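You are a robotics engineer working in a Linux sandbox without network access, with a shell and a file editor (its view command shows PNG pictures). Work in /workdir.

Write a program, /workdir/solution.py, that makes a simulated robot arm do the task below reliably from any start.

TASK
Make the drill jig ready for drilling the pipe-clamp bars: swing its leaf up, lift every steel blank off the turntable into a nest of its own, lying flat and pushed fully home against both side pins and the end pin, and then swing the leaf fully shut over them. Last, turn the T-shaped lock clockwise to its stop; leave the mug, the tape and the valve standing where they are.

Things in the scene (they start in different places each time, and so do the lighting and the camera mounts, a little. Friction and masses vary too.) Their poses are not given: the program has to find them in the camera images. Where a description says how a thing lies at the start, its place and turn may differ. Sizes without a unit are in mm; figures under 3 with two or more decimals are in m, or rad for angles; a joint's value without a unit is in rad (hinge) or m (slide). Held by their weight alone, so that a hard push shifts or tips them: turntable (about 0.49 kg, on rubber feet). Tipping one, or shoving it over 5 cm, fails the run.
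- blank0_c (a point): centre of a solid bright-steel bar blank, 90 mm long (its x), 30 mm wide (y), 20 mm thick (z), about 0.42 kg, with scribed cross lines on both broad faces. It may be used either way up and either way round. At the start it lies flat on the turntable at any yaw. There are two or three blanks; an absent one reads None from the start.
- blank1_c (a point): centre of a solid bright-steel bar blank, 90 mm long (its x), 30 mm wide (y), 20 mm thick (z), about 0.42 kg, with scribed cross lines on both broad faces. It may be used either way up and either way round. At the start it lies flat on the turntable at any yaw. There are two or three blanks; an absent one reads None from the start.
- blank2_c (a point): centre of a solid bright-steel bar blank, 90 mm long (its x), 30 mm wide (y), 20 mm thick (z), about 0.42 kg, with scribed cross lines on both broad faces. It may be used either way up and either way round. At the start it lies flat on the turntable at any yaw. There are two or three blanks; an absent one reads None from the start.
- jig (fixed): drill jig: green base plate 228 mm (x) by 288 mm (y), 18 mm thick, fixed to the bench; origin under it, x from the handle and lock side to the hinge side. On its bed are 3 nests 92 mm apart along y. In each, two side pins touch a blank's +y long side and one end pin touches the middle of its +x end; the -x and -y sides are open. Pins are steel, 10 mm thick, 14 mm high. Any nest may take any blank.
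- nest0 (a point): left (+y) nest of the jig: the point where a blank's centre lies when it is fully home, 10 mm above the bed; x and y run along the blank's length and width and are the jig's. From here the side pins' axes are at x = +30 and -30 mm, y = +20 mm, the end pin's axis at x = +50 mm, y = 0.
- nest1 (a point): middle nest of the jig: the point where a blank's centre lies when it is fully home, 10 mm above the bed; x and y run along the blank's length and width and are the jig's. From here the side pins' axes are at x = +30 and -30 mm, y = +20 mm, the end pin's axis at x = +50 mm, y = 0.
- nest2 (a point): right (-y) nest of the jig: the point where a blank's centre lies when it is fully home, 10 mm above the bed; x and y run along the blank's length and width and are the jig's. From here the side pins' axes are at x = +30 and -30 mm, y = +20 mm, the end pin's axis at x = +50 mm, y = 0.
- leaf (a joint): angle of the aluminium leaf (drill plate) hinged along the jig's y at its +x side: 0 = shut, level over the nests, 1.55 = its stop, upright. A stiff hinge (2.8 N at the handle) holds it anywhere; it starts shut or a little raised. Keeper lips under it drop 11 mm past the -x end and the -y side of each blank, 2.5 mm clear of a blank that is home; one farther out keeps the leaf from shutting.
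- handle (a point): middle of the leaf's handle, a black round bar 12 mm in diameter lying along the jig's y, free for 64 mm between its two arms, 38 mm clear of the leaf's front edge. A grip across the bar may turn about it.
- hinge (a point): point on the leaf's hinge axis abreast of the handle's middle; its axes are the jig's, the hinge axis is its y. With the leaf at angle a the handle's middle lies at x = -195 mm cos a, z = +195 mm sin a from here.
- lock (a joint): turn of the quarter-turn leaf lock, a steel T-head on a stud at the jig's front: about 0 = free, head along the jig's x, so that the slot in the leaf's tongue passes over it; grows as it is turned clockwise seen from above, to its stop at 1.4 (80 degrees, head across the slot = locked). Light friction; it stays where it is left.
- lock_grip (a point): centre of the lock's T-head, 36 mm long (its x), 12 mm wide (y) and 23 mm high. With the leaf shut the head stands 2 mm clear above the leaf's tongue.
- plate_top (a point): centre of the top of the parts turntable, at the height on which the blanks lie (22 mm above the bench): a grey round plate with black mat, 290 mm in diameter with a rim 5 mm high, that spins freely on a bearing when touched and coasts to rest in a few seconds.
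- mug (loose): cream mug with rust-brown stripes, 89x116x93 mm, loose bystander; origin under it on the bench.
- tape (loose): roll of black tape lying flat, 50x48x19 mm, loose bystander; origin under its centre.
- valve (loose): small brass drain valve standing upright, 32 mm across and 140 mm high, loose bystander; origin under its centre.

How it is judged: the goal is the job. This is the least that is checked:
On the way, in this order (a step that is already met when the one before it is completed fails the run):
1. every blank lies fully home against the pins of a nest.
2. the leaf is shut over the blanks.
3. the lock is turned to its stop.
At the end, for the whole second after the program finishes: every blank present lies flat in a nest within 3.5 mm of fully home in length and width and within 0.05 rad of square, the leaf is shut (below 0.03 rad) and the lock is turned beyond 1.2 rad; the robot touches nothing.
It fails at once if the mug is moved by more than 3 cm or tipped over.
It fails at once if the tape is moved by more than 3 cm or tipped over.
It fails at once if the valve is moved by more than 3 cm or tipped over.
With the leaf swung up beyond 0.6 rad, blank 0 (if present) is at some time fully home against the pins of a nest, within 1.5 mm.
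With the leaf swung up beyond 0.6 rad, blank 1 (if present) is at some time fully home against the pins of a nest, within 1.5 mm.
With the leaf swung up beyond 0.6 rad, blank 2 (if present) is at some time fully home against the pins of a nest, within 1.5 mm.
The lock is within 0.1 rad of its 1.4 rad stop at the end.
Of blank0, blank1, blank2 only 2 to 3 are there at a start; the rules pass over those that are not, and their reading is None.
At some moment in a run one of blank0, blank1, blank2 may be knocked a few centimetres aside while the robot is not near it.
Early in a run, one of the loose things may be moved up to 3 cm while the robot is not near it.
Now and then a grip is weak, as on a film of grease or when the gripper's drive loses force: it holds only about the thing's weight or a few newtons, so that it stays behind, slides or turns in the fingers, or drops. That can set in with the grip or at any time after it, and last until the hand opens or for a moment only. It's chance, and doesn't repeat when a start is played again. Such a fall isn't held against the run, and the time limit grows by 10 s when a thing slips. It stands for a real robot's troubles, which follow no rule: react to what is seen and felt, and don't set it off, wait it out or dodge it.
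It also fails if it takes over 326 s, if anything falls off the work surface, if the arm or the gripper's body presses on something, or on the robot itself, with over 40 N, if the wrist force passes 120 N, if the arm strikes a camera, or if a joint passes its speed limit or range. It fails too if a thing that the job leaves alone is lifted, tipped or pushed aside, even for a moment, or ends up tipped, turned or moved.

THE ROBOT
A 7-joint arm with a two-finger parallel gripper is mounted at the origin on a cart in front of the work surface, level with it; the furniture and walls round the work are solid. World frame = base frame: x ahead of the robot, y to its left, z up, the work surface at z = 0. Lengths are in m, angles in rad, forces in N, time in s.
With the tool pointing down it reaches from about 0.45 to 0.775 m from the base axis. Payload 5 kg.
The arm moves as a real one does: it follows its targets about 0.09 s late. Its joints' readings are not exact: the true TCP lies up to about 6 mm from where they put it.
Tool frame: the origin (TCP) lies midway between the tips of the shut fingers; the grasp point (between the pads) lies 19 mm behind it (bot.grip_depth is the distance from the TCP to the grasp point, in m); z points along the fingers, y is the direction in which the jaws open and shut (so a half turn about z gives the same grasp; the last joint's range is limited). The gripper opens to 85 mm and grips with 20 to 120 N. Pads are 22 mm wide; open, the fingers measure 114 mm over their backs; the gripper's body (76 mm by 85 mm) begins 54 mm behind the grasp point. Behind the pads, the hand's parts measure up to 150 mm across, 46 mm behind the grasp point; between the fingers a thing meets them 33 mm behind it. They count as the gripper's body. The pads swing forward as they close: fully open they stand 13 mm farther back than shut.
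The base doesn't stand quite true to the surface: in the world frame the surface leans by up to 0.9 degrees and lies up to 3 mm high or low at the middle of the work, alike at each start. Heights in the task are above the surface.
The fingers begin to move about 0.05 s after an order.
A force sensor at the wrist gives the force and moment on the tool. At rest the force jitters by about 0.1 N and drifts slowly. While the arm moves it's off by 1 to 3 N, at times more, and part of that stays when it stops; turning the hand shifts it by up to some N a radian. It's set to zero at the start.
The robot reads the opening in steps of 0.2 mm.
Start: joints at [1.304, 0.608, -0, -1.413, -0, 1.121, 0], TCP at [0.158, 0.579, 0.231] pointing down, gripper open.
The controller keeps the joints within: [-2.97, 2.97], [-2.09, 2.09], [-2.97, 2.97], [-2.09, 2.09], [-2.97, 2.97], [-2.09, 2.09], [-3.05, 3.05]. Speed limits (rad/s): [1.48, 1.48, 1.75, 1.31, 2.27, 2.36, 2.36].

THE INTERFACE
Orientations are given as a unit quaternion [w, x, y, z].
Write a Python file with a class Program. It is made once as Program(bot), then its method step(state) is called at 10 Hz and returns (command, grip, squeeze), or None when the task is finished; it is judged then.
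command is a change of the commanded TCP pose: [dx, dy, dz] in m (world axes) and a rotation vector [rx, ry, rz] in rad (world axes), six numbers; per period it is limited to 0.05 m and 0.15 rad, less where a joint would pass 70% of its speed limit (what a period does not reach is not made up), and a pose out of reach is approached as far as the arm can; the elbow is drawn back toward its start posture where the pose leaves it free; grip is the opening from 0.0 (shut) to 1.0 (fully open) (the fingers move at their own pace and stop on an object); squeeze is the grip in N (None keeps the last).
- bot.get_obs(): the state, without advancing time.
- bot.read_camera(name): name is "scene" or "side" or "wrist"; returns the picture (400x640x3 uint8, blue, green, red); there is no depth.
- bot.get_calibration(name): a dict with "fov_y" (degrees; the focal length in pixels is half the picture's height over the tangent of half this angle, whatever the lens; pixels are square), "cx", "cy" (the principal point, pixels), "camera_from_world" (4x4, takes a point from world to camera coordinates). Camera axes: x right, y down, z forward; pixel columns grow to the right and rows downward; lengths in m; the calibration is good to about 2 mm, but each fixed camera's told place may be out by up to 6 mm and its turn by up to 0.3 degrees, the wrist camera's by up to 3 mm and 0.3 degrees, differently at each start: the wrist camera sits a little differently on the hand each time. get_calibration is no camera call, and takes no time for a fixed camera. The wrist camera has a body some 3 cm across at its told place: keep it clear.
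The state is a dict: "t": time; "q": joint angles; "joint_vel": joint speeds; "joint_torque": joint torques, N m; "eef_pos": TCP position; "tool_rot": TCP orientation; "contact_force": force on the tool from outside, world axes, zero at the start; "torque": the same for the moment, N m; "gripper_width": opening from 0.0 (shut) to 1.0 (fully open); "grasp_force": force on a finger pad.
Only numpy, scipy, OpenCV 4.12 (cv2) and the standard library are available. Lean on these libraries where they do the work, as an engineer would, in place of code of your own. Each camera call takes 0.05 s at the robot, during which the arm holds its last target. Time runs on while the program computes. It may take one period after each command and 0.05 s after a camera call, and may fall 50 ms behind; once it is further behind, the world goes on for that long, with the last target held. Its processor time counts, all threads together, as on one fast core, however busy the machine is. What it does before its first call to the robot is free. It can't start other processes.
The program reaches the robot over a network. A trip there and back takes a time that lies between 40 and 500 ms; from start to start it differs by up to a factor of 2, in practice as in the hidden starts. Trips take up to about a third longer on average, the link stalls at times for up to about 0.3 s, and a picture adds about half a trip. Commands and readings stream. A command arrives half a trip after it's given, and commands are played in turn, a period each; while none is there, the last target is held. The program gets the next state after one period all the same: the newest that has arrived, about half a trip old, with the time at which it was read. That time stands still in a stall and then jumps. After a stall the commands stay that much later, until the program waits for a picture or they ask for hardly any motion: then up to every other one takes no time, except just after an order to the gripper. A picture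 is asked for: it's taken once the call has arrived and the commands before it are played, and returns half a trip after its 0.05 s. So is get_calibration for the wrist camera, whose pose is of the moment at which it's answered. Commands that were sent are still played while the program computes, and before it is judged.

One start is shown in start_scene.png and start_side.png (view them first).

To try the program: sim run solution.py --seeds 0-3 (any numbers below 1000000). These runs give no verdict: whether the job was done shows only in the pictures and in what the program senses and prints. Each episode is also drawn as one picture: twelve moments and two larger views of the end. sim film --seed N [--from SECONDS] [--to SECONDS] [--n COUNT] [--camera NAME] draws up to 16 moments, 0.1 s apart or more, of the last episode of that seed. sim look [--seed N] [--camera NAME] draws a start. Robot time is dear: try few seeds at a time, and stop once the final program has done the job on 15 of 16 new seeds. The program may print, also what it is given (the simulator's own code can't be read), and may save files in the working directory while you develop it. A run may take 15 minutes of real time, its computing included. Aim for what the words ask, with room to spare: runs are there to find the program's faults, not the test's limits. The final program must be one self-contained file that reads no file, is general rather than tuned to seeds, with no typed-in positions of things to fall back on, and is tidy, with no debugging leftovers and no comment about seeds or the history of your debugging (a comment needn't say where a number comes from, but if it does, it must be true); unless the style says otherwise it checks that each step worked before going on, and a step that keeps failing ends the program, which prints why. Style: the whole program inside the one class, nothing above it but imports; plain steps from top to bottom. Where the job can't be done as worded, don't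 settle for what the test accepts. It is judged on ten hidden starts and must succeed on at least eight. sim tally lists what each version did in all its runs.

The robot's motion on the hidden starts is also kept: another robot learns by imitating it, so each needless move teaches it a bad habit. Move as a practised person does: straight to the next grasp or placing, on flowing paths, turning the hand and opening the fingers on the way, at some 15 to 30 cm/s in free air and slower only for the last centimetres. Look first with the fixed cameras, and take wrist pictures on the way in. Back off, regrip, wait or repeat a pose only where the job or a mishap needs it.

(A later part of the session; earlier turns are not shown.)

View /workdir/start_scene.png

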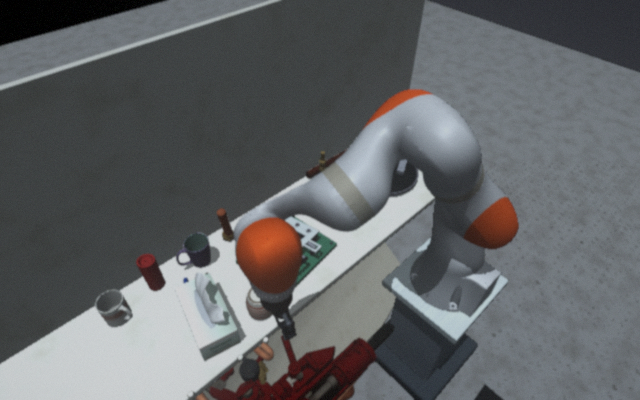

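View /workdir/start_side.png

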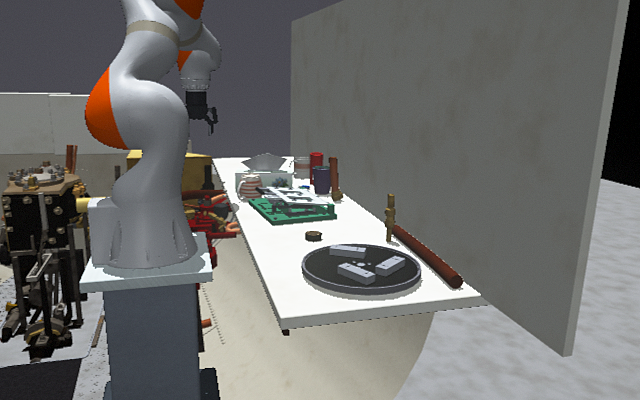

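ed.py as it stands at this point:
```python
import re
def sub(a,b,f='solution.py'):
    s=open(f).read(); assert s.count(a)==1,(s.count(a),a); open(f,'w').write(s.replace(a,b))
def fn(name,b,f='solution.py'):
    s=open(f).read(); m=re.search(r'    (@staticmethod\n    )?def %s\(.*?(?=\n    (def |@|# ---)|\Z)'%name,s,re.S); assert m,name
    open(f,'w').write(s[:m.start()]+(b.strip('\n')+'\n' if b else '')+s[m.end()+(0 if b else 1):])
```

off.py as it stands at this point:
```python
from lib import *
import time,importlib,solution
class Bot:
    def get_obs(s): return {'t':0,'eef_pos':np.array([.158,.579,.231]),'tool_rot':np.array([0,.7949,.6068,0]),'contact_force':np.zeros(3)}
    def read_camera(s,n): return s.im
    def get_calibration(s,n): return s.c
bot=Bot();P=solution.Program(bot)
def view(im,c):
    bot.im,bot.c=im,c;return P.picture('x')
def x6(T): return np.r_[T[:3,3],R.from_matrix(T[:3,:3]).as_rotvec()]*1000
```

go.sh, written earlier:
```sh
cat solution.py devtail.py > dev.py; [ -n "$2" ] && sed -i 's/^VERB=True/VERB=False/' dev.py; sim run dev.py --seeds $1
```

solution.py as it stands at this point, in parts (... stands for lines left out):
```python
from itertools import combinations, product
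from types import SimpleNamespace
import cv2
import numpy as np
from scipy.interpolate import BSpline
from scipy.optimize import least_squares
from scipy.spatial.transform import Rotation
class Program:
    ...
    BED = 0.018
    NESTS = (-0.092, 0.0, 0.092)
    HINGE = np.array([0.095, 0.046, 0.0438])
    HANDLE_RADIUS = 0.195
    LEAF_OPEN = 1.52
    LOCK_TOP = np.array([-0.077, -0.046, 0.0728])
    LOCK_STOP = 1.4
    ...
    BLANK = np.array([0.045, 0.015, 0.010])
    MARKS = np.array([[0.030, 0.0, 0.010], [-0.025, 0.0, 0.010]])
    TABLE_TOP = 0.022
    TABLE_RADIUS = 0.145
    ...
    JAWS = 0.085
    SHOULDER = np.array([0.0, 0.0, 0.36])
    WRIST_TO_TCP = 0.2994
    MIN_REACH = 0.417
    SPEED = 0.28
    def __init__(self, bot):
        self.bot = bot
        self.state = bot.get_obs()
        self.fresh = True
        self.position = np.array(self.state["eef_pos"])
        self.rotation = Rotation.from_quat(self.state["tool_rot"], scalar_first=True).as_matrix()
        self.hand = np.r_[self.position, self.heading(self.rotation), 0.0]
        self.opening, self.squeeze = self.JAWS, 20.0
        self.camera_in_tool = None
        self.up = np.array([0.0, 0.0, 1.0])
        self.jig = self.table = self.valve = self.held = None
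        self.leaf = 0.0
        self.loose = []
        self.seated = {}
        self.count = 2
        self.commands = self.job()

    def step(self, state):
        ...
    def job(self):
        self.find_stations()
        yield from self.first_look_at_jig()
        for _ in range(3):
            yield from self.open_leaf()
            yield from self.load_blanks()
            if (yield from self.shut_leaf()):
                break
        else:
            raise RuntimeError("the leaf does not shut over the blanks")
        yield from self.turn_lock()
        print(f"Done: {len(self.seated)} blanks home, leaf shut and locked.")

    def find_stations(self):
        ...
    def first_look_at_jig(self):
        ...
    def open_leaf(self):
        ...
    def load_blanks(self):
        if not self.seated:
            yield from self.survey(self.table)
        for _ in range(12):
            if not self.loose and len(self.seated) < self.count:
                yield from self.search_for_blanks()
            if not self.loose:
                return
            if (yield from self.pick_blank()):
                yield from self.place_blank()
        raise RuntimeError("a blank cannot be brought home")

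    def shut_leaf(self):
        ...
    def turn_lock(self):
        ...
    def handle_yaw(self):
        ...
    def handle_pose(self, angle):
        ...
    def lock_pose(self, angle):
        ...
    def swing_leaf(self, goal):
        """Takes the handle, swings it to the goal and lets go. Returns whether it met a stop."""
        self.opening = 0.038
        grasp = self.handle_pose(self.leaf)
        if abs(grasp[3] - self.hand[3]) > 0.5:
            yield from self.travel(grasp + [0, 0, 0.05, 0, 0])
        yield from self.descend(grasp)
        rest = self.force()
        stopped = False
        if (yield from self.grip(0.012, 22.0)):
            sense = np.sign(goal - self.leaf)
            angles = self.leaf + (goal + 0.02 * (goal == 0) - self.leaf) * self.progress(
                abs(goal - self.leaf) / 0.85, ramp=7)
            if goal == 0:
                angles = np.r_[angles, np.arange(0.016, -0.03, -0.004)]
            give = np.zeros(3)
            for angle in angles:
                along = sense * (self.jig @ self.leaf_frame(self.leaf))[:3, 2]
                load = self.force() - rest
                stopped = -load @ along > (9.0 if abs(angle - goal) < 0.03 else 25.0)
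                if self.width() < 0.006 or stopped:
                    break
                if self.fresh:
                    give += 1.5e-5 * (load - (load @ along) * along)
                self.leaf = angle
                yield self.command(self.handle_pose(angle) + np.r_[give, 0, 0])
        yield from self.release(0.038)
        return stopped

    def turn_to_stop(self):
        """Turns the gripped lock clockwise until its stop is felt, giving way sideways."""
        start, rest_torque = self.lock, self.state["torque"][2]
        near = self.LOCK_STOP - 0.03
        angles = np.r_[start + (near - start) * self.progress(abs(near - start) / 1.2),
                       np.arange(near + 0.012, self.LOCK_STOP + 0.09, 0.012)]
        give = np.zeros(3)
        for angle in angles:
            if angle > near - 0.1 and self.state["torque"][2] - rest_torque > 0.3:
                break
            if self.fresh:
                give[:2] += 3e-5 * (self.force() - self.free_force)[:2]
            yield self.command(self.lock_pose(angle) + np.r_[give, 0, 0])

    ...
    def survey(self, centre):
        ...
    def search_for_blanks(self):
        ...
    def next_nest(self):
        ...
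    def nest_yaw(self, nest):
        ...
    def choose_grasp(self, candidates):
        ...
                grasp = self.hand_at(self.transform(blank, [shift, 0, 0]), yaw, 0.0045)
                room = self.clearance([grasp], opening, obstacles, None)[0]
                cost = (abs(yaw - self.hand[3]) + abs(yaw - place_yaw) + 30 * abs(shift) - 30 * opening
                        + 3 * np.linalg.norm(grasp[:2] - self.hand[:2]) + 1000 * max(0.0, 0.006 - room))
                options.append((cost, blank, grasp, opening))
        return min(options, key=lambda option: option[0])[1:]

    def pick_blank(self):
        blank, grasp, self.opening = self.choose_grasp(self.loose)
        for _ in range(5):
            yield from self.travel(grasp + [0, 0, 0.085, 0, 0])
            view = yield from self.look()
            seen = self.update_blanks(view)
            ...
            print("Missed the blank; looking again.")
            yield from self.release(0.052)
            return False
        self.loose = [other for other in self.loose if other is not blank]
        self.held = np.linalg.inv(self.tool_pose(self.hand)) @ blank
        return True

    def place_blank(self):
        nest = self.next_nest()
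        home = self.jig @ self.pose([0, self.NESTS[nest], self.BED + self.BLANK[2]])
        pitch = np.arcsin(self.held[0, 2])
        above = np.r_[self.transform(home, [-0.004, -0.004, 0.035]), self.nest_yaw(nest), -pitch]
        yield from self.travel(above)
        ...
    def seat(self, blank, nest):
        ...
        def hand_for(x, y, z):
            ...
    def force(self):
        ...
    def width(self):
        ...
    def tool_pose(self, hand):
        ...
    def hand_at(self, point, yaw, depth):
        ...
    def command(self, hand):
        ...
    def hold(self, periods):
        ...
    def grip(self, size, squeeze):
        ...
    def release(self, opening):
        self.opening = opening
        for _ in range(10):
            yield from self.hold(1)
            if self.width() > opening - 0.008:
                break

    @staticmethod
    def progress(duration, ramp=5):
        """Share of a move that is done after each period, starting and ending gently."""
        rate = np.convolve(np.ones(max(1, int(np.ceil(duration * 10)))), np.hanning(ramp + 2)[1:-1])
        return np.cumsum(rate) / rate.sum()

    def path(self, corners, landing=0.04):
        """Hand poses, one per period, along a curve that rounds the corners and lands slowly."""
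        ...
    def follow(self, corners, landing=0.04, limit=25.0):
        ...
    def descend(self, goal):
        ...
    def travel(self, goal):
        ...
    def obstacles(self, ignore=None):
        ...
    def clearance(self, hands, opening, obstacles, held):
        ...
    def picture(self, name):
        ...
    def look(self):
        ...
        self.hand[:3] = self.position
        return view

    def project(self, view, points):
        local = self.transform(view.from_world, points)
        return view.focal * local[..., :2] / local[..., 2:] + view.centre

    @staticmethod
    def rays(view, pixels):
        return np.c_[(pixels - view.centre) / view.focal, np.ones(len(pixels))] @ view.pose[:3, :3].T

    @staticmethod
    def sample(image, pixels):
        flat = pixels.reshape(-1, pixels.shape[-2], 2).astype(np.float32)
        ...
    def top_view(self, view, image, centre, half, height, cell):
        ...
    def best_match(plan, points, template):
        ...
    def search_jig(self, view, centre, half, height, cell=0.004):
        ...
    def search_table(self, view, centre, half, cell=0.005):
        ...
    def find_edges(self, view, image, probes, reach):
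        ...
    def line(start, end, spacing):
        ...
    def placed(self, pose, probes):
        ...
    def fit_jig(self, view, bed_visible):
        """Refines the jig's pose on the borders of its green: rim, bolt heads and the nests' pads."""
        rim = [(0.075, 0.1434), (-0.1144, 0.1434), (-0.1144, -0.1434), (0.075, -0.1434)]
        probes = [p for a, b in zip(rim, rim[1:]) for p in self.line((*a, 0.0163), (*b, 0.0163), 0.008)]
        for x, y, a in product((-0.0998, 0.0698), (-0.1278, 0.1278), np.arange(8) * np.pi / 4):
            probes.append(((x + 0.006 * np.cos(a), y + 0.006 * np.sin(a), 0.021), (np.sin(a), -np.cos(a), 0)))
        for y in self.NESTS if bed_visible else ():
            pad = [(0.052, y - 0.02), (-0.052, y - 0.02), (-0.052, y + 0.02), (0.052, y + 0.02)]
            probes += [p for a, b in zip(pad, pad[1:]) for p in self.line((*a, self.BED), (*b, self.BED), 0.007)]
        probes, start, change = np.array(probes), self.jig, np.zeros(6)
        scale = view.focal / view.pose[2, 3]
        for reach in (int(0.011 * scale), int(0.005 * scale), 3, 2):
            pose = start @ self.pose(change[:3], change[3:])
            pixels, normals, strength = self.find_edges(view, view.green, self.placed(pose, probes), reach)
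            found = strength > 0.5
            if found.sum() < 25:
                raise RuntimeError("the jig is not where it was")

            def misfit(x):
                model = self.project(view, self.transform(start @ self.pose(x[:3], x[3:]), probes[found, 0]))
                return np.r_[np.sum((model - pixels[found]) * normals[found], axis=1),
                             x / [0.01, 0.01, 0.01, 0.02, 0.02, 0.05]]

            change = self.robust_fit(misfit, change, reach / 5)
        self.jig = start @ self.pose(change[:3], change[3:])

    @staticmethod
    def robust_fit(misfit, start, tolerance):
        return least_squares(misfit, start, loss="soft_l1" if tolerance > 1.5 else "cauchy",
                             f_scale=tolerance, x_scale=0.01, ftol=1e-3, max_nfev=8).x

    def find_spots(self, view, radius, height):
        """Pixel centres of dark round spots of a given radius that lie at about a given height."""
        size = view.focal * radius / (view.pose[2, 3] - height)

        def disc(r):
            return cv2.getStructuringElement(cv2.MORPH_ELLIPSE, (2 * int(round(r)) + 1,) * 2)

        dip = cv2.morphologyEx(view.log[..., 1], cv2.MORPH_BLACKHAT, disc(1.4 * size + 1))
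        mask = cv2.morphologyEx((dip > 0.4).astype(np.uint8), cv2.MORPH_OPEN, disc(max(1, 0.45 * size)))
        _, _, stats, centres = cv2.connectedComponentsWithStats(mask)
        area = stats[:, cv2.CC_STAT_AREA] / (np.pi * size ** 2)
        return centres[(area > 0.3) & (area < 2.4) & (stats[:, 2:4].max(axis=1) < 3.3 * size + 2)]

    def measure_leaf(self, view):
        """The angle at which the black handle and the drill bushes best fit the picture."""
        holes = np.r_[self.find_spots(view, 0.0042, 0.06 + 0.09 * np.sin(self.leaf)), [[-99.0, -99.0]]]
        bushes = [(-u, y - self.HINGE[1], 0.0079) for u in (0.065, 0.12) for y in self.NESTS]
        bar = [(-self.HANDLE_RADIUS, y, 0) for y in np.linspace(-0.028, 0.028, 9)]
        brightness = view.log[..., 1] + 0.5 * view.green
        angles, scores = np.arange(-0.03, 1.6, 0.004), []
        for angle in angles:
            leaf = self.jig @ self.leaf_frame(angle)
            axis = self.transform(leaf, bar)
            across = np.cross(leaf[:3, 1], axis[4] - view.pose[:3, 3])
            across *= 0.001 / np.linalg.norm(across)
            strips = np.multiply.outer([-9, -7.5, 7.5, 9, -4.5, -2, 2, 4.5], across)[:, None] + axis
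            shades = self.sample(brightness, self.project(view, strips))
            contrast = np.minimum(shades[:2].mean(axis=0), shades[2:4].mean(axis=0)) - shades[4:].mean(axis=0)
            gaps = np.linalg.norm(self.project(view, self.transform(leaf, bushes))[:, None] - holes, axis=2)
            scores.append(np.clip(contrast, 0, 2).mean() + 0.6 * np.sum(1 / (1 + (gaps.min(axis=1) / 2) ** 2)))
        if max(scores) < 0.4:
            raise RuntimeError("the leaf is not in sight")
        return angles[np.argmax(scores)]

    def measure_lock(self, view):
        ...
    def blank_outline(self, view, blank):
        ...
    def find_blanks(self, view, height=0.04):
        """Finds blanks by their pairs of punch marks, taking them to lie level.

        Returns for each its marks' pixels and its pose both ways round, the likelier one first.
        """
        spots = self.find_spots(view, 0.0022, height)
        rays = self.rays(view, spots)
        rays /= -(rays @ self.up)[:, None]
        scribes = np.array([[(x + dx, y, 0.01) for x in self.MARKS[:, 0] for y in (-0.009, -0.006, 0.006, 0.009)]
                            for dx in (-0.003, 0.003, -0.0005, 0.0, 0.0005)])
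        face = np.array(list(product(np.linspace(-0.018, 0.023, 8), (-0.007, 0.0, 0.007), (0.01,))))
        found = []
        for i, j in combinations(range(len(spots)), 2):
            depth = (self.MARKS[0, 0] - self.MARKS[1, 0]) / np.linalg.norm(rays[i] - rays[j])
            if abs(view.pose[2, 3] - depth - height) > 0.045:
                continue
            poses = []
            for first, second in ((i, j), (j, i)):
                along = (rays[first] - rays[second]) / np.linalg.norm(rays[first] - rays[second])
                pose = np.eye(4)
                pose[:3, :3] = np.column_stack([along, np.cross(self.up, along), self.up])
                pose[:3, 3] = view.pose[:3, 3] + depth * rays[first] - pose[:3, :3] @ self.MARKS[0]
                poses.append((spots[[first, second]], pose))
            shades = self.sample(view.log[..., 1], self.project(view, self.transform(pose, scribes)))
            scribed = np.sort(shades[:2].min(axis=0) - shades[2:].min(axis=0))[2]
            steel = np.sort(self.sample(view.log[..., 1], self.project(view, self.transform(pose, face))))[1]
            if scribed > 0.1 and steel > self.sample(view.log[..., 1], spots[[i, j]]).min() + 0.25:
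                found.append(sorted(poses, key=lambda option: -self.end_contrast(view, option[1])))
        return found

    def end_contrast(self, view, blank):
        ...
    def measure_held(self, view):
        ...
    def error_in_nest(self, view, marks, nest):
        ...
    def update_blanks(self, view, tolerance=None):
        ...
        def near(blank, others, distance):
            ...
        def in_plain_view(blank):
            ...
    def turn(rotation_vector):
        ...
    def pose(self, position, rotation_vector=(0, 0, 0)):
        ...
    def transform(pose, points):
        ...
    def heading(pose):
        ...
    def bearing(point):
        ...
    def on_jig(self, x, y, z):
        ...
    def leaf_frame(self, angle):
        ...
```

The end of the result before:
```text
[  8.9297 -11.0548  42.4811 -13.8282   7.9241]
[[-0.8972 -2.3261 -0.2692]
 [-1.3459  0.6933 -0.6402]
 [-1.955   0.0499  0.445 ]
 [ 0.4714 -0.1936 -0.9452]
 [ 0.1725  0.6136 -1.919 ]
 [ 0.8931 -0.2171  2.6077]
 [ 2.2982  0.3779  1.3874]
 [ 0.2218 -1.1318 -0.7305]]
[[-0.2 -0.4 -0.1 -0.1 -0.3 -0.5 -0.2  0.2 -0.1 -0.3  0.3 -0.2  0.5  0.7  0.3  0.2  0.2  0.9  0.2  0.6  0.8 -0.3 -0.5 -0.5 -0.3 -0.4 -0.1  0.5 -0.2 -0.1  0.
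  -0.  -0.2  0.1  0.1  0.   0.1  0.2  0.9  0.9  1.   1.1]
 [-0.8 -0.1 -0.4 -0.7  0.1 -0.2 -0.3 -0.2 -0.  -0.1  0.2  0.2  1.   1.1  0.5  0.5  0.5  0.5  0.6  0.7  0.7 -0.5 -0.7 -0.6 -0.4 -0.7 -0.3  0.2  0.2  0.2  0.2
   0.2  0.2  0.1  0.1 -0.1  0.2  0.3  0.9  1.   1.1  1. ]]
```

```bash
cd /workdir; cat > e2.py <<'E'
from ed import *
fn('look','''
    def calibrate_wrist_camera(self):
        """Finds how far the camera sits from its told place, from the outline of the open pads."""
        view, tool = self.picture("wrist"), self.tool_pose(self.hand)
        self.told_mount = np.linalg.inv(tool) @ view.pose
        probes = []
        for side in (-1, 1):
            inner, outer, tip = side * self.JAWS / 2, side * (self.JAWS / 2 + 0.008), -0.0138
            probes += self.line((0.005, inner, tip), (-0.008, inner, tip), 0.002)
            probes += self.line((-0.011, inner, tip - 0.002), (-0.011, inner, tip - 0.018), 0.0025)
            probes += self.line((0.009, inner + side * 0.001, tip), (0.009, outer - side * 0.002, tip), 0.001)
        shift = np.zeros(3)
        for reach in (12, 6, 2):
            shift = self.fit_edges(view, view.log, np.array(probes), lambda x: tool @ self.pose(x),
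                                   shift, [0.003] * 3, reach)
        self.mount = self.pose(-shift) @ self.told_mount

    def look(self):
        """Takes a wrist picture at rest, and notes where the arm has really come to stand."""
        yield from self.hold(1)
        view = self.picture("wrist")
        tool = view.pose @ np.linalg.inv(self.told_mount)
        view.pose = tool @ self.mount
        view.from_world = np.linalg.inv(view.pose)
        self.position, self.rotation = tool[:3, 3], tool[:3, :3]
        self.hand = np.r_[self.position, self.hand[3:]]
        self.free_force = self.force()
        return view
''')
sub("        self.camera_in_tool = None\n","        self.told_mount = self.mount = self.free_force = None\n")
sub("        self.find_stations()\n        yield","        self.calibrate_wrist_camera()\n        self.find_stations()\n        yield")
s=open('solution.py').read()
a=s.index("        probes, start, change = np.array(probes), self.jig");b=s.index("    @staticmethod\n    def robust_fit")
s=s[:a]+'''        start, change, scale = self.jig, np.zeros(6), view.focal / view.pose[2, 3]
        for reach in (int(0.011 * scale), int(0.005 * scale), 3, 2):
            change = self.fit_edges(view, view.green, np.array(probes), lambda x: start @ self.pose(x[:3], x[3:]),
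                                    change, [0.01, 0.01, 0.01, 0.02, 0.02, 0.05], reach)
        self.jig = start @ self.pose(change[:3], change[3:])

'''+s[b:]
open('solution.py','w').write(s)
fn('robust_fit','''
    def fit_edges(self, view, image, probes, pose_for, values, spread, reach):
        """Adjusts the values, which are small and of the given spread, to put a model on its edges."""
        pixels, normals, strength = self.find_edges(view, image, self.placed(pose_for(values), probes), reach)
        found = strength > 0.3
        if found.sum() < 12:
            raise RuntimeError("the wrist camera does not show what it should")

        def misfit(x):
            model = self.project(view, self.transform(pose_for(x), probes[found, 0]))
            return np.r_[np.sum((model - pixels[found]) * normals[found], axis=1), x / spread]

        return least_squares(misfit, values, loss="soft_l1" if reach > 7 else "cauchy", f_scale=reach / 5,
                             x_scale=0.01, ftol=1e-3, max_nfev=8).x
''')
fn('find_spots','''
    def find_spots(self, view, radius, height):
        """Pixel centres of dark round spots of a given radius that lie at about a given height."""
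        size = view.focal * radius / (view.pose[2, 3] - height)
        shade = np.ascontiguousarray(view.log[..., 1])
        line_width = 2 * max(1, round(0.35 * size)) + 1
        unscribed = cv2.morphologyEx(shade, cv2.MORPH_CLOSE, np.ones((line_width, line_width), np.uint8))
        reach = round(1.6 * size + 0.7)
        ring = cv2.circle(np.zeros((2 * reach + 1,) * 2, np.uint8), (reach, reach), reach, 1)
        dip = cv2.erode(unscribed, ring) - cv2.GaussianBlur(shade, (0, 0), 0.35 * size)
        _, _, stats, centres = cv2.connectedComponentsWithStats((dip > 0.15).astype(np.uint8))
        centres = centres[1:][stats[1:, cv2.CC_STAT_AREA] > 0.15 * size ** 2]
        if not len(centres):
            return centres
        angles = np.linspace(0, 2 * np.pi, 24, endpoint=False)
        spokes, radii = np.c_[np.cos(angles), np.sin(angles)], np.linspace(0.2, 1.8, 21) * size
        for _ in range(3):
            profiles = self.sample(shade, centres[:, None, None] + spokes[:, None] * radii[:, None])
            rises = np.maximum(np.diff(profiles, axis=2), 0) ** 3 + 1e-9
            rims = rises @ (radii[1:] + radii[:-1]) / 2 / rises.sum(axis=2)
            rims = np.clip(rims - np.median(rims, axis=1, keepdims=True), -0.25 * size, 0.25 * size)
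            centres = centres + 2 * rims @ spokes / len(spokes)
        return centres
''')
sub('''            if scribed > 0.1 and steel > self.sample(view.log[..., 1], spots[[i, j]]).min() + 0.25:
                found.append(sorted(poses, key=lambda option: -self.end_contrast(view, option[1])))
        return found
''','''            if scribed > 0.06 and steel > self.sample(view.log[..., 1], spots[[i, j]]).min() + 0.15:
                found.append((scribed, sorted(poses, key=lambda way: -self.end_contrast(view, way[1]))))
        blanks = []
        for _, ways in sorted(found, key=lambda match: -match[0]):
            if all(np.linalg.norm(ways[0][0][:, None] - other[0][0], axis=2).min() > 5 for other in blanks):
                blanks.append(ways)
        return blanks
''')
sub('''(goal + 0.02 * (goal == 0) - self.leaf)''','''(max(goal, 0.04) - self.leaf)''')
sub('np.arange(0.016, -0.03, -0.004)','np.arange(0.035, -0.03, -0.005)')
sub('abs(angle - goal) < 0.03','abs(angle - goal) < 0.04')
sub("self.grip(0.012, 22.0)","self.grip(0.012, 20.0)")
sub("give[:2] += 3e-5","give[:2] += 1.5e-5")
E
python3 e2.py; cat > t3.py <<'E'
from off import *
import sys
for n in sys.argv[1:]:
    PP,L=pickle.load(open('d/r%s.pkl'%n,'rb'))
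    for i,p in enumerate(PP):
        if p['by'] not in('survey','pick_blank','place_blank','shut_leaf'): continue
        v=view(p['im'],p['c']);P.up=p['up'];t=time.process_time();h=.04 if p['held'] is None else p['hand'][2]+.006
        F=P.find_blanks(v,h);t=time.process_time()-t
        print(n,i,p['by'],len(P.find_spots(v,.0022,h)),'%.3f'%t,[(np.round(w[0][1][:3,3]*1000,1).tolist(),[round(float(P.end_contrast(v,o[1])),2) for o in w]) for w in F])
E
python3 t3.py 34500 10722
```

```text
34500 3 survey 138 0.134 [([549.1, 184.3, 36.7], [1.0, 0.04]), ([421.2, 126.8, 36.0], [1.0, 0.42]), ([567.2, 76.0, 36.4], [1.0, 0.04])]
34500 4 pick_blank 11 0.012 [([422.5, 127.3, 36.3], [0.65, 0.18]), ([568.4, 76.5, 35.9], [0.72, 0.03])]
34500 5 place_blank 11 0.012 [([457.1, -335.8, 67.4], [0.35, 0.03])]
34500 6 place_blank 13 0.008 [([464.4, -335.9, 28.0], [0.58, 0.08])]
34500 7 pick_blank 12 0.010 [([548.6, 183.3, 36.6], [1.0, 0.26]), ([420.4, 125.9, 35.7], [0.73, 0.08])]
34500 8 place_blank 14 0.016 [([464.6, -335.9, 27.9], [0.53, 0.09]), ([478.0, -248.3, 68.5], [0.36, 0.18])]
34500 9 place_blank 16 0.013 [([482.5, -245.7, 28.4], [0.84, 0.2]), ([464.1, -336.0, 28.1], [0.54, 0.06])]
34500 10 pick_blank 8 0.006 []
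34500 11 survey 103 0.058 [([286.7, 465.6, 39.0], [0.35, 0.25])]
34500 12 pick_blank 4 0.007 [([547.6, 181.6, 37.2], [1.0, 0.06])]
34500 13 place_blank 10 0.014 [([495.2, -158.0, 69.0], [0.36, 0.07]), ([482.5, -245.0, 28.1], [0.49, 0.11])]
34500 14 place_blank 12 0.011 [([500.5, -155.1, 29.2], [0.83, 0.01]), ([463.9, -335.6, 28.0], [0.54, 0.13]), ([482.4, -245.4, 28.2], [0.56, 0.05])]
34500 15 shut_leaf 66 0.061 [([498.8, -153.9, 30.9], [1.0, 0.26]), ([462.5, -333.7, 28.8], [0.8, 0.06]), ([480.7, -243.7, 29.3], [0.7, 0.25]), ([523.7, -208.5, 19.0], [0.22, 0.17]), ([505.5, -296.1, 43.2], [0.3, 0.21])]
10722 3 survey 62 0.043 [([444.9, -148.6, 33.3], [0.98, 0.16]), ([554.0, -194.4, 33.1], [1.0, 0.03])]
10722 4 pick_blank 8 0.010 [([445.1, -146.1, 33.6], [0.62, 0.15]), ([554.5, -192.2, 33.3], [0.96, 0.04])]
10722 5 place_blank 8 0.010 [([478.3, 134.6, 71.3], [0.27, 0.06])]
10722 6 place_blank 11 0.008 [([486.3, 141.7, 32.1], [0.86, 0.12])]
10722 7 pick_blank 2 0.006 [([445.3, -144.7, 32.6], [0.96, 0.17])]
10722 8 place_blank 13 0.017 [([467.4, 225.1, 71.1], [0.32, 0.18]), ([486.7, 142.0, 32.3], [0.55, 0.11])]
10722 9 place_blank 10 0.008 [([486.2, 142.0, 32.3], [0.91, 0.08]), ([470.4, 232.4, 32.9], [0.71, 0.02])]
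10722 10 shut_leaf 29 0.018 [([465.2, 233.0, 32.5], [0.99, 0.01])]
10722 11 shut_leaf 34 0.023 []
```

```bash
cd /workdir; cat > t4.py <<'E'
from off import *
PP,L=pickle.load(open('d/r34500.pkl','rb'));o=[]
for i,(x,y) in ((10,(300,120)),(11,(290,90)),(3,(230,20)),(15,(320,80))):
    p=PP[i];v=view(p['im'],p['c']);im=cv2.resize(p['im'][y:y+170,x:x+110],None,fx=4,fy=4,interpolation=0)
    for s in P.find_spots(v,.0022,.04): cv2.circle(im,tuple(((s-[x,y]+.5)*4).astype(int)),2,(0,0,255),-1)
    o.append(im)
cv2.imwrite('pics/a.png',np.hstack(o))
print(PP[10]['im'][240:260,343:365,1])
E
python3 t4.py
```

View /workdir/pics/a.png

```text
[[ 87  86  88  89  90  88  89  88  87  86  87  85  85  83  84  84  84  84  85  88  89  88]
 [ 88  87  88  88  90  88  89  89  87  85  85  85  84  84  84  84  85  84  85  86  89  88]
 [165  87  87  88  89  88  88  89  86  85  85  85  85  85  85  84  84  83  85  87  89  87]
 [189  86  89  88  89  88  90  89  84  85  85  85  84  84  83  83  83  85  85  88  89  88]
 [132  86  87  88  90  89  89  88  86  86  86  85  83  84  84  84  83  83  84  87  87  87]
 [165  87  88  88  90  89  89  89  86  85  85  85  84  84  84  83  83  84  85  88  87  88]
 [189 164 166 169 169 167  89  89  65  57  52  59  75  84  84  85  83  84  84  87  88  88]
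 [190 187 191 193 193 193 169 136  44  38  18  25  43  64  84  84  83  84  85  88  88  88]
 [174 171 173 176 176 177 176 117  39  49  44  47  47  56 139 129  77  77  78  80  80  79]
 [119 118 120 120 120 120 120  74  80  82  81  82  69  73 115 110  83  82  82  56  54  55]
 [165 164 166 167 168 168 167  73  61  61  61  61  54  79 159 158 158 157  84  76  76  76]
 [188 187 189 193 193 192 192 132  39  38  39  37  42 130 182 181 180 181  85  87  88  87]
 [188 188 190 192 192 193 192 179 126  97  95  97 154 172 182 181 181 181 163 165 163  88]
 [187 187 190 192 192 191 192 190 175 167 165 165 182 182 182 180 182 182 185 189 188  87]
 [188 187 188 192 191 191 192 191 187 186 185 184 181 181 181 180 180 182 185 188 131  87]
 [188 187 189 192 192 191 192 189 186 186 184 183 181 181 181 181 180 183 185 189 163  86]
 [188 187 188 193 191 190 192 189 186 185 184 183 181 181 180 180 180 181 185 189 187 163]
 [187 186 189 191 191 191 191 189 186 186 185 183 182 181 181 180 180 181 185 189 187 187]
 [187 186 189 191 192 191 191 188 186 186 184 183 181 180 180 179 180 180 185 189 187 187]
 [187 186 189 191 192 191 191 189 185 185 184 183 180 181 180 178 180 180 184 188 188 185]]
```

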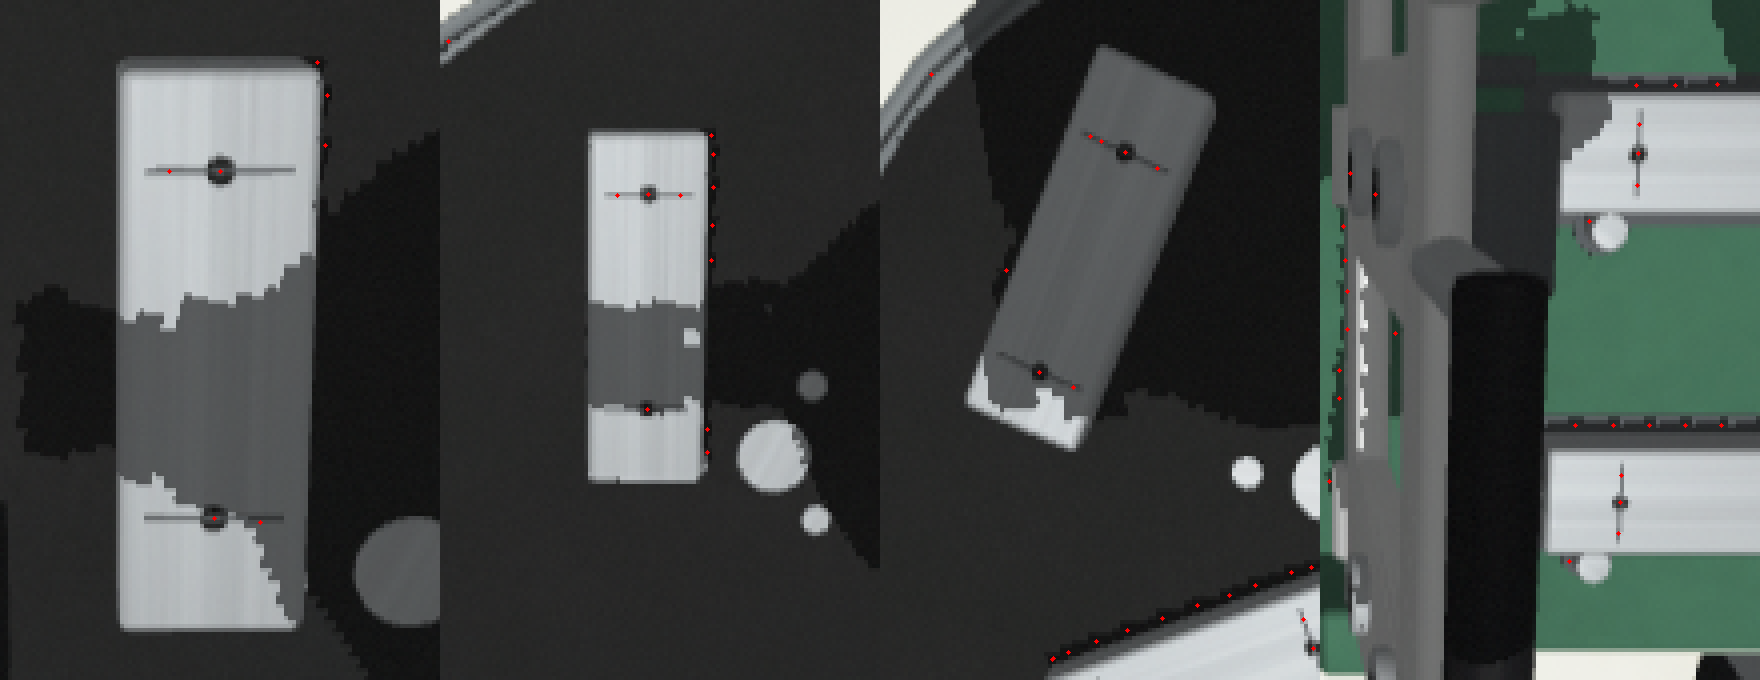

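```bash
cd /workdir; cat > e3.py <<'E'
from ed import *
sub('''            centres = centres + 2 * rims @ spokes / len(spokes)
        return centres
''','''            centres = centres + 2 * rims @ spokes / len(spokes)
        depths = profiles[..., -4:].max(axis=2) - profiles[..., 3:6].mean(axis=2)
        return centres[np.percentile(depths, 30, axis=1) > 0.2]
''')
fn('find_blanks','''
    def likeness(self, view, blank):
        """The weakest of three signs of a blank's top: scribed lines, plain steel, straight sides."""
        def shades(image, xs, ys):
            grid = np.stack(np.meshgrid(xs, ys, [self.BLANK[2]], indexing="ij"), axis=-1)[:, :, 0]
            return self.sample(image, self.project(view, self.transform(blank, grid)))

        across, stations = np.array([-0.002, 0.002, -0.0005, 0.0, 0.0005]), (-0.009, -0.007, -0.005, 0.005, 0.007, 0.009)
        lines = [shades(view.log, x + across, stations)[..., 1] for x in self.MARKS[:, 0]]
        scribed = np.mean([line[:2].min(axis=0) - line[2:].min(axis=0) > 0.06 for line in lines])
        xs, ys = np.linspace(-0.019, 0.024, 20), np.linspace(-0.011, 0.011, 10)
        face = shades(view.log, xs, ys)[..., 1]
        even = (np.abs(np.diff(face, axis=0))[:, 1:] < 0.1) & (np.abs(np.diff(face, axis=1))[1:] < 0.1)
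        plain = np.mean(even & (shades(view.green, xs, ys)[1:, 1:] < 0.4))
        probes = self.blank_outline(view, blank)
        sides = self.find_edges(view, view.log, self.placed(blank, probes[np.abs(probes[:, 1, 0]) > 0.5]), 2)[2]
        return min(scribed + 0.2, plain, np.mean(sides > 0.12))

    def find_blanks(self, view, height=0.04):
        """Finds blanks by their pairs of punch marks, taking them to lie level.

        Returns for each its marks' pixels and its pose both ways round, the likelier one first.
        """
        spots = self.find_spots(view, 0.0022, height)
        rays = self.rays(view, spots)
        rays /= -(rays @ self.up)[:, None]
        found = []
        for i, j in combinations(range(len(spots)), 2):
            depth = (self.MARKS[0, 0] - self.MARKS[1, 0]) / (np.linalg.norm(rays[i] - rays[j]) + 1e-9)
            if abs(view.pose[2, 3] - depth - height) > 0.045:
                continue
            ways = []
            for first, second in ((i, j), (j, i)):
                along = (rays[first] - rays[second]) / np.linalg.norm(rays[first] - rays[second])
                pose = np.eye(4)
                pose[:3, :3] = np.column_stack([along, np.cross(self.up, along), self.up])
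                pose[:3, 3] = view.pose[:3, 3] + depth * rays[first] - pose[:3, :3] @ self.MARKS[0]
                ways.append((spots[[first, second]], pose))
            likeness = self.likeness(view, pose)
            if likeness > 0.55:
                found.append((likeness, sorted(ways, key=lambda way: -self.end_contrast(view, way[1]))))
        blanks = []
        for _, ways in sorted(found, key=lambda match: -match[0]):
            if all(np.linalg.norm(ways[0][0][:, None] - other[0][0], axis=2).min() > 5 for other in blanks):
                blanks.append(ways)
        return blanks
''')
sub('''[round(float(P.end_contrast(v,o[1])),2) for o in w])''','''[round(float(P.end_contrast(v,o[1])),2) for o in w],round(float(P.likeness(v,w[0][1])),2))''','t3.py')
E
python3 e3.py;  python3 t3.py 34500 10722
```

```text
34500 3 survey 82 0.134 [([567.2, 76.0, 36.4], [1.0, 0.04], 1.0), ([421.2, 126.8, 36.0], [1.0, 0.42], 1.0), ([549.1, 184.3, 36.7], [1.0, 0.04], 1.0), ([449.1, 53.2, 63.0], [0.25, 0.03], 0.67)]
34500 4 pick_blank 8 0.010 [([568.4, 76.5, 35.9], [0.72, 0.03], 0.93), ([422.5, 127.3, 36.3], [0.65, 0.18], 0.87)]
34500 5 place_blank 4 0.011 [([457.1, -335.8, 67.4], [0.35, 0.03], 0.85)]
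34500 6 place_blank 10 0.011 [([464.4, -335.9, 28.0], [0.58, 0.08], 0.97)]
34500 7 pick_blank 5 0.009 [([548.6, 183.3, 36.6], [1.0, 0.26], 1.0), ([420.4, 125.9, 35.7], [0.73, 0.08], 0.91)]
34500 8 place_blank 8 0.018 [([464.6, -335.9, 27.9], [0.53, 0.09], 0.9), ([478.0, -248.3, 68.5], [0.36, 0.18], 0.87)]
34500 9 place_blank 11 0.011 [([464.1, -336.0, 28.1], [0.54, 0.06], 1.0), ([482.5, -245.7, 28.4], [0.84, 0.2], 0.9)]
34500 10 pick_blank 5 0.007 [([547.7, 181.1, 36.8], [1.0, 0.06], 0.87)]
34500 11 survey 60 0.051 [([547.0, 181.7, 38.5], [1.0, 0.06], 0.7)]
34500 12 pick_blank 3 0.007 [([547.6, 181.6, 37.2], [1.0, 0.06], 0.91)]
34500 13 place_blank 5 0.013 [([482.5, -245.0, 28.1], [0.49, 0.11], 0.92), ([495.2, -158.0, 69.0], [0.36, 0.07], 0.93)]
34500 14 place_blank 10 0.012 [([500.5, -155.1, 29.2], [0.83, 0.01], 1.0), ([463.9, -335.6, 28.0], [0.54, 0.13], 0.93), ([482.4, -245.4, 28.2], [0.56, 0.05], 0.93)]
34500 15 shut_leaf 38 0.049 [([498.8, -153.9, 30.9], [1.0, 0.26], 1.0), ([480.7, -243.7, 29.3], [0.7, 0.25], 0.89), ([462.5, -333.7, 28.8], [0.8, 0.06], 0.67)]
10722 3 survey 19 0.019 [([554.0, -194.4, 33.1], [1.0, 0.03], 1.0), ([444.9, -148.6, 33.3], [0.98, 0.16], 0.89)]
10722 4 pick_blank 6 0.008 [([445.1, -146.1, 33.6], [0.62, 0.15], 0.98), ([554.5, -192.2, 33.3], [0.96, 0.04], 0.87)]
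10722 5 place_blank 3 0.006 [([478.3, 134.6, 71.3], [0.27, 0.06], 0.93)]
10722 6 place_blank 9 0.010 [([486.3, 141.7, 32.1], [0.86, 0.12], 1.0)]
10722 7 pick_blank 2 0.006 [([445.3, -144.7, 32.6], [0.96, 0.17], 0.92)]
10722 8 place_blank 8 0.017 [([467.4, 225.1, 71.1], [0.32, 0.18], 0.95), ([486.7, 142.0, 32.3], [0.55, 0.11], 0.95)]
10722 9 place_blank 9 0.011 [([486.2, 142.0, 32.3], [0.91, 0.08], 1.0), ([470.4, 232.4, 32.9], [0.71, 0.02], 0.93)]
10722 10 shut_leaf 10 0.008 [([465.2, 233.0, 32.5], [0.99, 0.01], 1.0)]
10722 11 shut_leaf 20 0.029 []
```

```bash
cd /workdir; cat > t5.py <<'E'
from off import *
import sys,inspect,textwrap
src=textwrap.dedent(inspect.getsource(solution.Program.likeness));src=src[:src.rindex('return')]+"c=(scribed,plain,np.mean(sides>.12),np.median(sides),np.exp(np.median(face))-8,self.end_contrast(view,blank));LOG.append((blank[:3,3]*1000,c));"+src[src.rindex('return'):]
LOG=[];exec(src);solution.Program.likeness=likeness
for n in sys.argv[1:]:
    PP,L=pickle.load(open('d/r%s.pkl'%n,'rb'))
    for i,p in enumerate(PP):
        if p['by'] not in('survey','pick_blank','place_blank','shut_leaf'): continue
        v=view(p['im'],p['c']);P.up=p['up'];LOG.clear();h=.04 if p['held'] is None else p['hand'][2]+.006
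        F=P.find_blanks(v,h)
        for b,c in LOG:
            if .3<min(c[0]+.2,c[1],c[2])<.8: print(n,i,np.round(b),np.round(c,2))
E
python3 t5.py 34500 10722
```

```text
34500 3 [446.  52.  62.] [ 0.33  0.87  0.58  0.18 38.12  0.23]
34500 3 [449.  53.  63.] [ 0.58  0.91  0.67  0.81 38.13  0.25]
34500 3 [453.  55.  68.] [ 0.17  0.94  0.73  0.54 38.03  0.22]
34500 3 [227. 205.  11.] [  0.33   0.78   0.32   0.06 152.47   0.13]
34500 3 [392. 181.  -5.] [ 0.5   0.8   0.65  1.24 42.04  0.08]
34500 3 [405. 176.  29.] [ 0.5   0.8   0.62  0.99 40.42  0.08]
34500 3 [413. 173.  49.] [ 0.5   0.81  0.63  0.95 40.37  0.07]
34500 3 [416. 172.  57.] [ 0.5   0.8   0.68  0.97 40.27  0.06]
34500 3 [619. 195.  -1.] [ 0.5   0.94  0.32  0.1  40.1   0.19]
34500 3 [218. 263.  23.] [  0.17   0.5    0.57   0.14 143.26   0.18]
34500 3 [259. 243.  74.] [  0.25   0.47   0.58   0.14 139.83   0.13]
34500 3 [600. 185.  60.] [ 0.25  0.85  0.6   0.43 40.47  0.02]
34500 3 [603. 194.  39.] [ 0.5   0.87  0.58  0.58 40.35  0.01]
34500 3 [603. 210.  12.] [ 0.33  0.87  0.58  0.21 40.25  0.07]
34500 3 [597. 217.  12.] [ 0.25  0.81  0.38  0.09 39.97  0.34]
34500 3 [595. 217.  15.] [ 0.17  0.81  0.48  0.1  39.94  0.38]
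34500 3 [267. 337.   2.] [ 0.25  0.44  0.55  0.17 26.91  0.18]
34500 3 [276. 323.  37.] [ 0.42  0.4   0.73  0.3  63.04  0.64]
34500 11 [558. 480.  71.] [  0.25   0.39   0.6    0.39 107.02   0.18]
34500 11 [556. 482.  65.] [  0.25   0.41   0.7    0.58 105.45   0.13]
34500 11 [551. 529. -12.] [ 0.25  0.54  0.47  0.1  98.93  0.26]
34500 11 [550. 521.  -4.] [ 0.5   0.58  0.52  0.15 98.4   0.19]
34500 11 [529. 499.  34.] [ 0.33  0.54  0.73  0.52 99.25  0.1 ]
34500 11 [518. 539.  -9.] [  0.17   0.56   0.7    0.42 103.69   0.2 ]
34500 11 [517. 535.  13.] [  0.25   0.39   0.42   0.06 130.     0.17]
34500 11 [518. 527.  -4.] [ 0.25  0.57  0.78  0.56 98.5   0.16]
34500 11 [552. 183.  39.] [  0.5    0.87   1.     2.36 168.4    0.06]
34500 11 [285. 491.  33.] [ 0.17  0.31  0.43  0.02 16.7   0.11]
34500 11 [300. 452.  61.] [ 0.58  0.44  0.65  1.9  18.09  0.35]
34500 15 [ 467. -335.   29.] [ 1.    0.92  0.67  0.36 88.28  0.06]
34500 15 [ 548. -244.   30.] [ 0.42  0.75  0.4   0.07 77.42  0.46]
10722 8 [437. 206. 106.] [ 0.25  0.35  0.32  0.05 85.94  0.08]
10722 9 [461. 233.  73.] [ 0.25  0.64  0.42  0.08 88.99  0.2 ]
10722 11 [257. 388.  14.] [ 0.25  0.34  0.62  0.29 72.97  0.09]
10722 11 [287. 349.  69.] [ 0.25  0.39  0.57  0.27 97.08  0.21]
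10722 11 [285. 342.  66.] [  0.33   0.49   0.45   0.08 137.65   0.25]
10722 11 [283. 337.  64.] [  0.17   0.55   0.55   0.15 145.12   0.28]
10722 11 [270. 364.  55.] [ 0.17  0.39  0.65  0.35 97.83  0.27]
10722 11 [252. 382.  34.] [  0.33   0.49   0.68   0.41 143.88   0.28]
10722 11 [250. 370.  57.] [  0.25   0.54   0.57   0.28 119.86   0.02]
10722 11 [221. 379.  22.] [ 0.25  0.4   0.58  0.16 83.14  0.55]
10722 11 [197. 392. -10.] [  0.17   0.54   0.6    0.35 114.07   0.48]
10722 11 [236. 345.  26.] [  0.25   0.77   0.83   0.77 148.03   0.3 ]
```

```bash
cd /workdir; cat > e4.py <<'E'
from ed import *
sub('''        plain = np.mean(even & (shades(view.green, xs, ys)[1:, 1:] < 0.4))
''','''        punches = [shades(view.log, x + across / 2, across / 2)[..., 1].min() for x in self.MARKS[:, 0]]
        steel = (face > max(*punches, np.log(45)) + 0.2) & (shades(view.green, xs, ys) < 0.4)
        plain = np.mean(even & steel[1:, 1:])
''')
E
python3 e4.py; python3 t5.py 34500 10722; sh go.sh 2-9 q
```

```text
34500 3 [227. 205.  11.] [  0.33   0.73   0.32   0.06 152.47   0.13]
34500 3 [392. 181.  -5.] [ 0.5   0.32  0.65  1.24 42.04  0.08]
34500 3 [218. 263.  23.] [  0.17   0.41   0.57   0.14 143.26   0.18]
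34500 3 [259. 243.  74.] [  0.25   0.38   0.58   0.14 139.83   0.13]
34500 11 [558. 480.  71.] [  0.25   0.38   0.6    0.39 107.02   0.18]
34500 11 [556. 482.  65.] [  0.25   0.38   0.7    0.58 105.45   0.13]
34500 11 [551. 529. -12.] [ 0.25  0.39  0.47  0.1  98.93  0.26]
34500 11 [550. 521.  -4.] [ 0.5   0.42  0.52  0.15 98.4   0.19]
34500 11 [529. 499.  34.] [ 0.33  0.37  0.73  0.52 99.25  0.1 ]
34500 11 [518. 539.  -9.] [  0.17   0.43   0.7    0.42 103.69   0.2 ]
34500 11 [517. 535.  13.] [  0.25   0.36   0.42   0.06 130.     0.17]
34500 11 [518. 527.  -4.] [ 0.25  0.46  0.78  0.56 98.5   0.16]
34500 11 [552. 183.  39.] [  0.5    0.87   1.     2.36 168.4    0.06]
34500 15 [ 467. -335.   29.] [ 1.    0.92  0.67  0.36 88.28  0.06]
34500 15 [ 548. -244.   30.] [ 0.42  0.33  0.4   0.07 77.42  0.46]
10722 8 [437. 206. 106.] [ 0.25  0.35  0.32  0.05 85.94  0.08]
10722 9 [461. 233.  73.] [ 0.25  0.64  0.42  0.08 88.99  0.2 ]
10722 11 [287. 349.  69.] [ 0.25  0.34  0.57  0.27 97.08  0.21]
10722 11 [285. 342.  66.] [  0.33   0.49   0.45   0.08 137.65   0.25]
10722 11 [283. 337.  64.] [  0.17   0.55   0.55   0.15 145.12   0.28]
10722 11 [270. 364.  55.] [ 0.17  0.32  0.65  0.35 97.83  0.27]
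10722 11 [252. 382.  34.] [  0.33   0.44   0.68   0.41 143.88   0.28]
10722 11 [250. 370.  57.] [  0.25   0.44   0.57   0.28 119.86   0.02]
10722 11 [221. 379.  22.] [ 0.25  0.32  0.58  0.16 83.14  0.55]
10722 11 [197. 392. -10.] [  0.17   0.47   0.6    0.35 114.07   0.48]
10722 11 [236. 345.  26.] [  0.25   0.77   0.83   0.77 148.03   0.3 ]
seed 2: ran (57.77 s, 0.89 s of it while the program computed)
  peaks (forces smoothed over 0.04 s; joint_speed as a share of its limit): {'wrist_N': 74.67, 'joint_speed': 0.59}
  printed:
    Done: 3 blanks home, leaf shut and locked.
    log 90102
seed 3: ran (45.4 s, 0.5 s of it while the program computed)
  peaks (forces smoothed over 0.04 s; joint_speed as a share of its limit): {'wrist_N': 71.37, 'joint_speed': 0.7}
  printed:
    Done: 2 blanks home, leaf shut and locked.
    log 90118
seed 4: ran (49.38 s, 0.54 s of it while the program computed)
  peaks (forces smoothed over 0.04 s; joint_speed as a share of its limit): {'wrist_N': 62.56, 'joint_speed': 0.53}
  printed:
    The blank slipped out of the fingers; looking for it.
    Stopped: generator raised StopIteration
    log 90104
seed 5: ran (46.61 s, 0.78 s of it while the program computed)
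  peaks (forces smoothed over 0.04 s; joint_speed as a share of its limit): {'wrist_N': 66.18, 'joint_speed': 0.61}
  printed:
    Done: 2 blanks home, leaf shut and locked.
    log 90111
seed 6: ran (75.77 s, 2.55 s of it while the program computed)
  peaks (forces smoothed over 0.04 s; joint_speed as a share of its limit): {'wrist_N': 53.78, 'joint_speed': 0.55}
  printed:
    The blank is not home; taking it again.
    The blank is not home; taking it again.
    Stopped: a blank is missing
    log 90112
seed 7: ran (72.71 s, 1.14 s of it while the program computed)
  peaks (forces smoothed over 0.04 s; joint_speed as a share of its limit): {'wrist_N': 63.26, 'joint_speed': 0.66}
  printed:
    The blank slipped out of the fingers; looking for it.
    Done: 3 blanks home, leaf shut and locked.
    log 90096
seed 8: ran (56.18 s, 0.85 s of it while the program computed)
  peaks (forces smoothed over 0.04 s; joint_speed as a share of its limit): {'wrist_N': 69.68, 'joint_speed': 0.59}
  printed:
    Done: 3 blanks home, leaf shut and locked.
    log 90103
seed 9: ran (43.03 s, 0.62 s of it while the program computed)
  peaks (forces smoothed over 0.04 s; joint_speed as a share of its limit): {'wrist_N': 55.08, 'joint_speed': 0.64}
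  printed:
    Done: 2 blanks home, leaf shut and locked.
    log 90097
seed 2 drawn, picture: /workdir/pics/film_21_2.png
seed 3 drawn, picture: /workdir/pics/film_21_3.png
seed 4 drawn, picture: /workdir/pics/film_21_4.png
seed 5 drawn, picture: /workdir/pics/film_21_5.png
seed 6 drawn, picture: /workdir/pics/film_21_6.png
seed 7 drawn, picture: /workdir/pics/film_21_7.png
seed 8 drawn, picture: /workdir/pics/film_21_8.png
seed 9 drawn, picture: /workdir/pics/film_21_9.png
8 run
```

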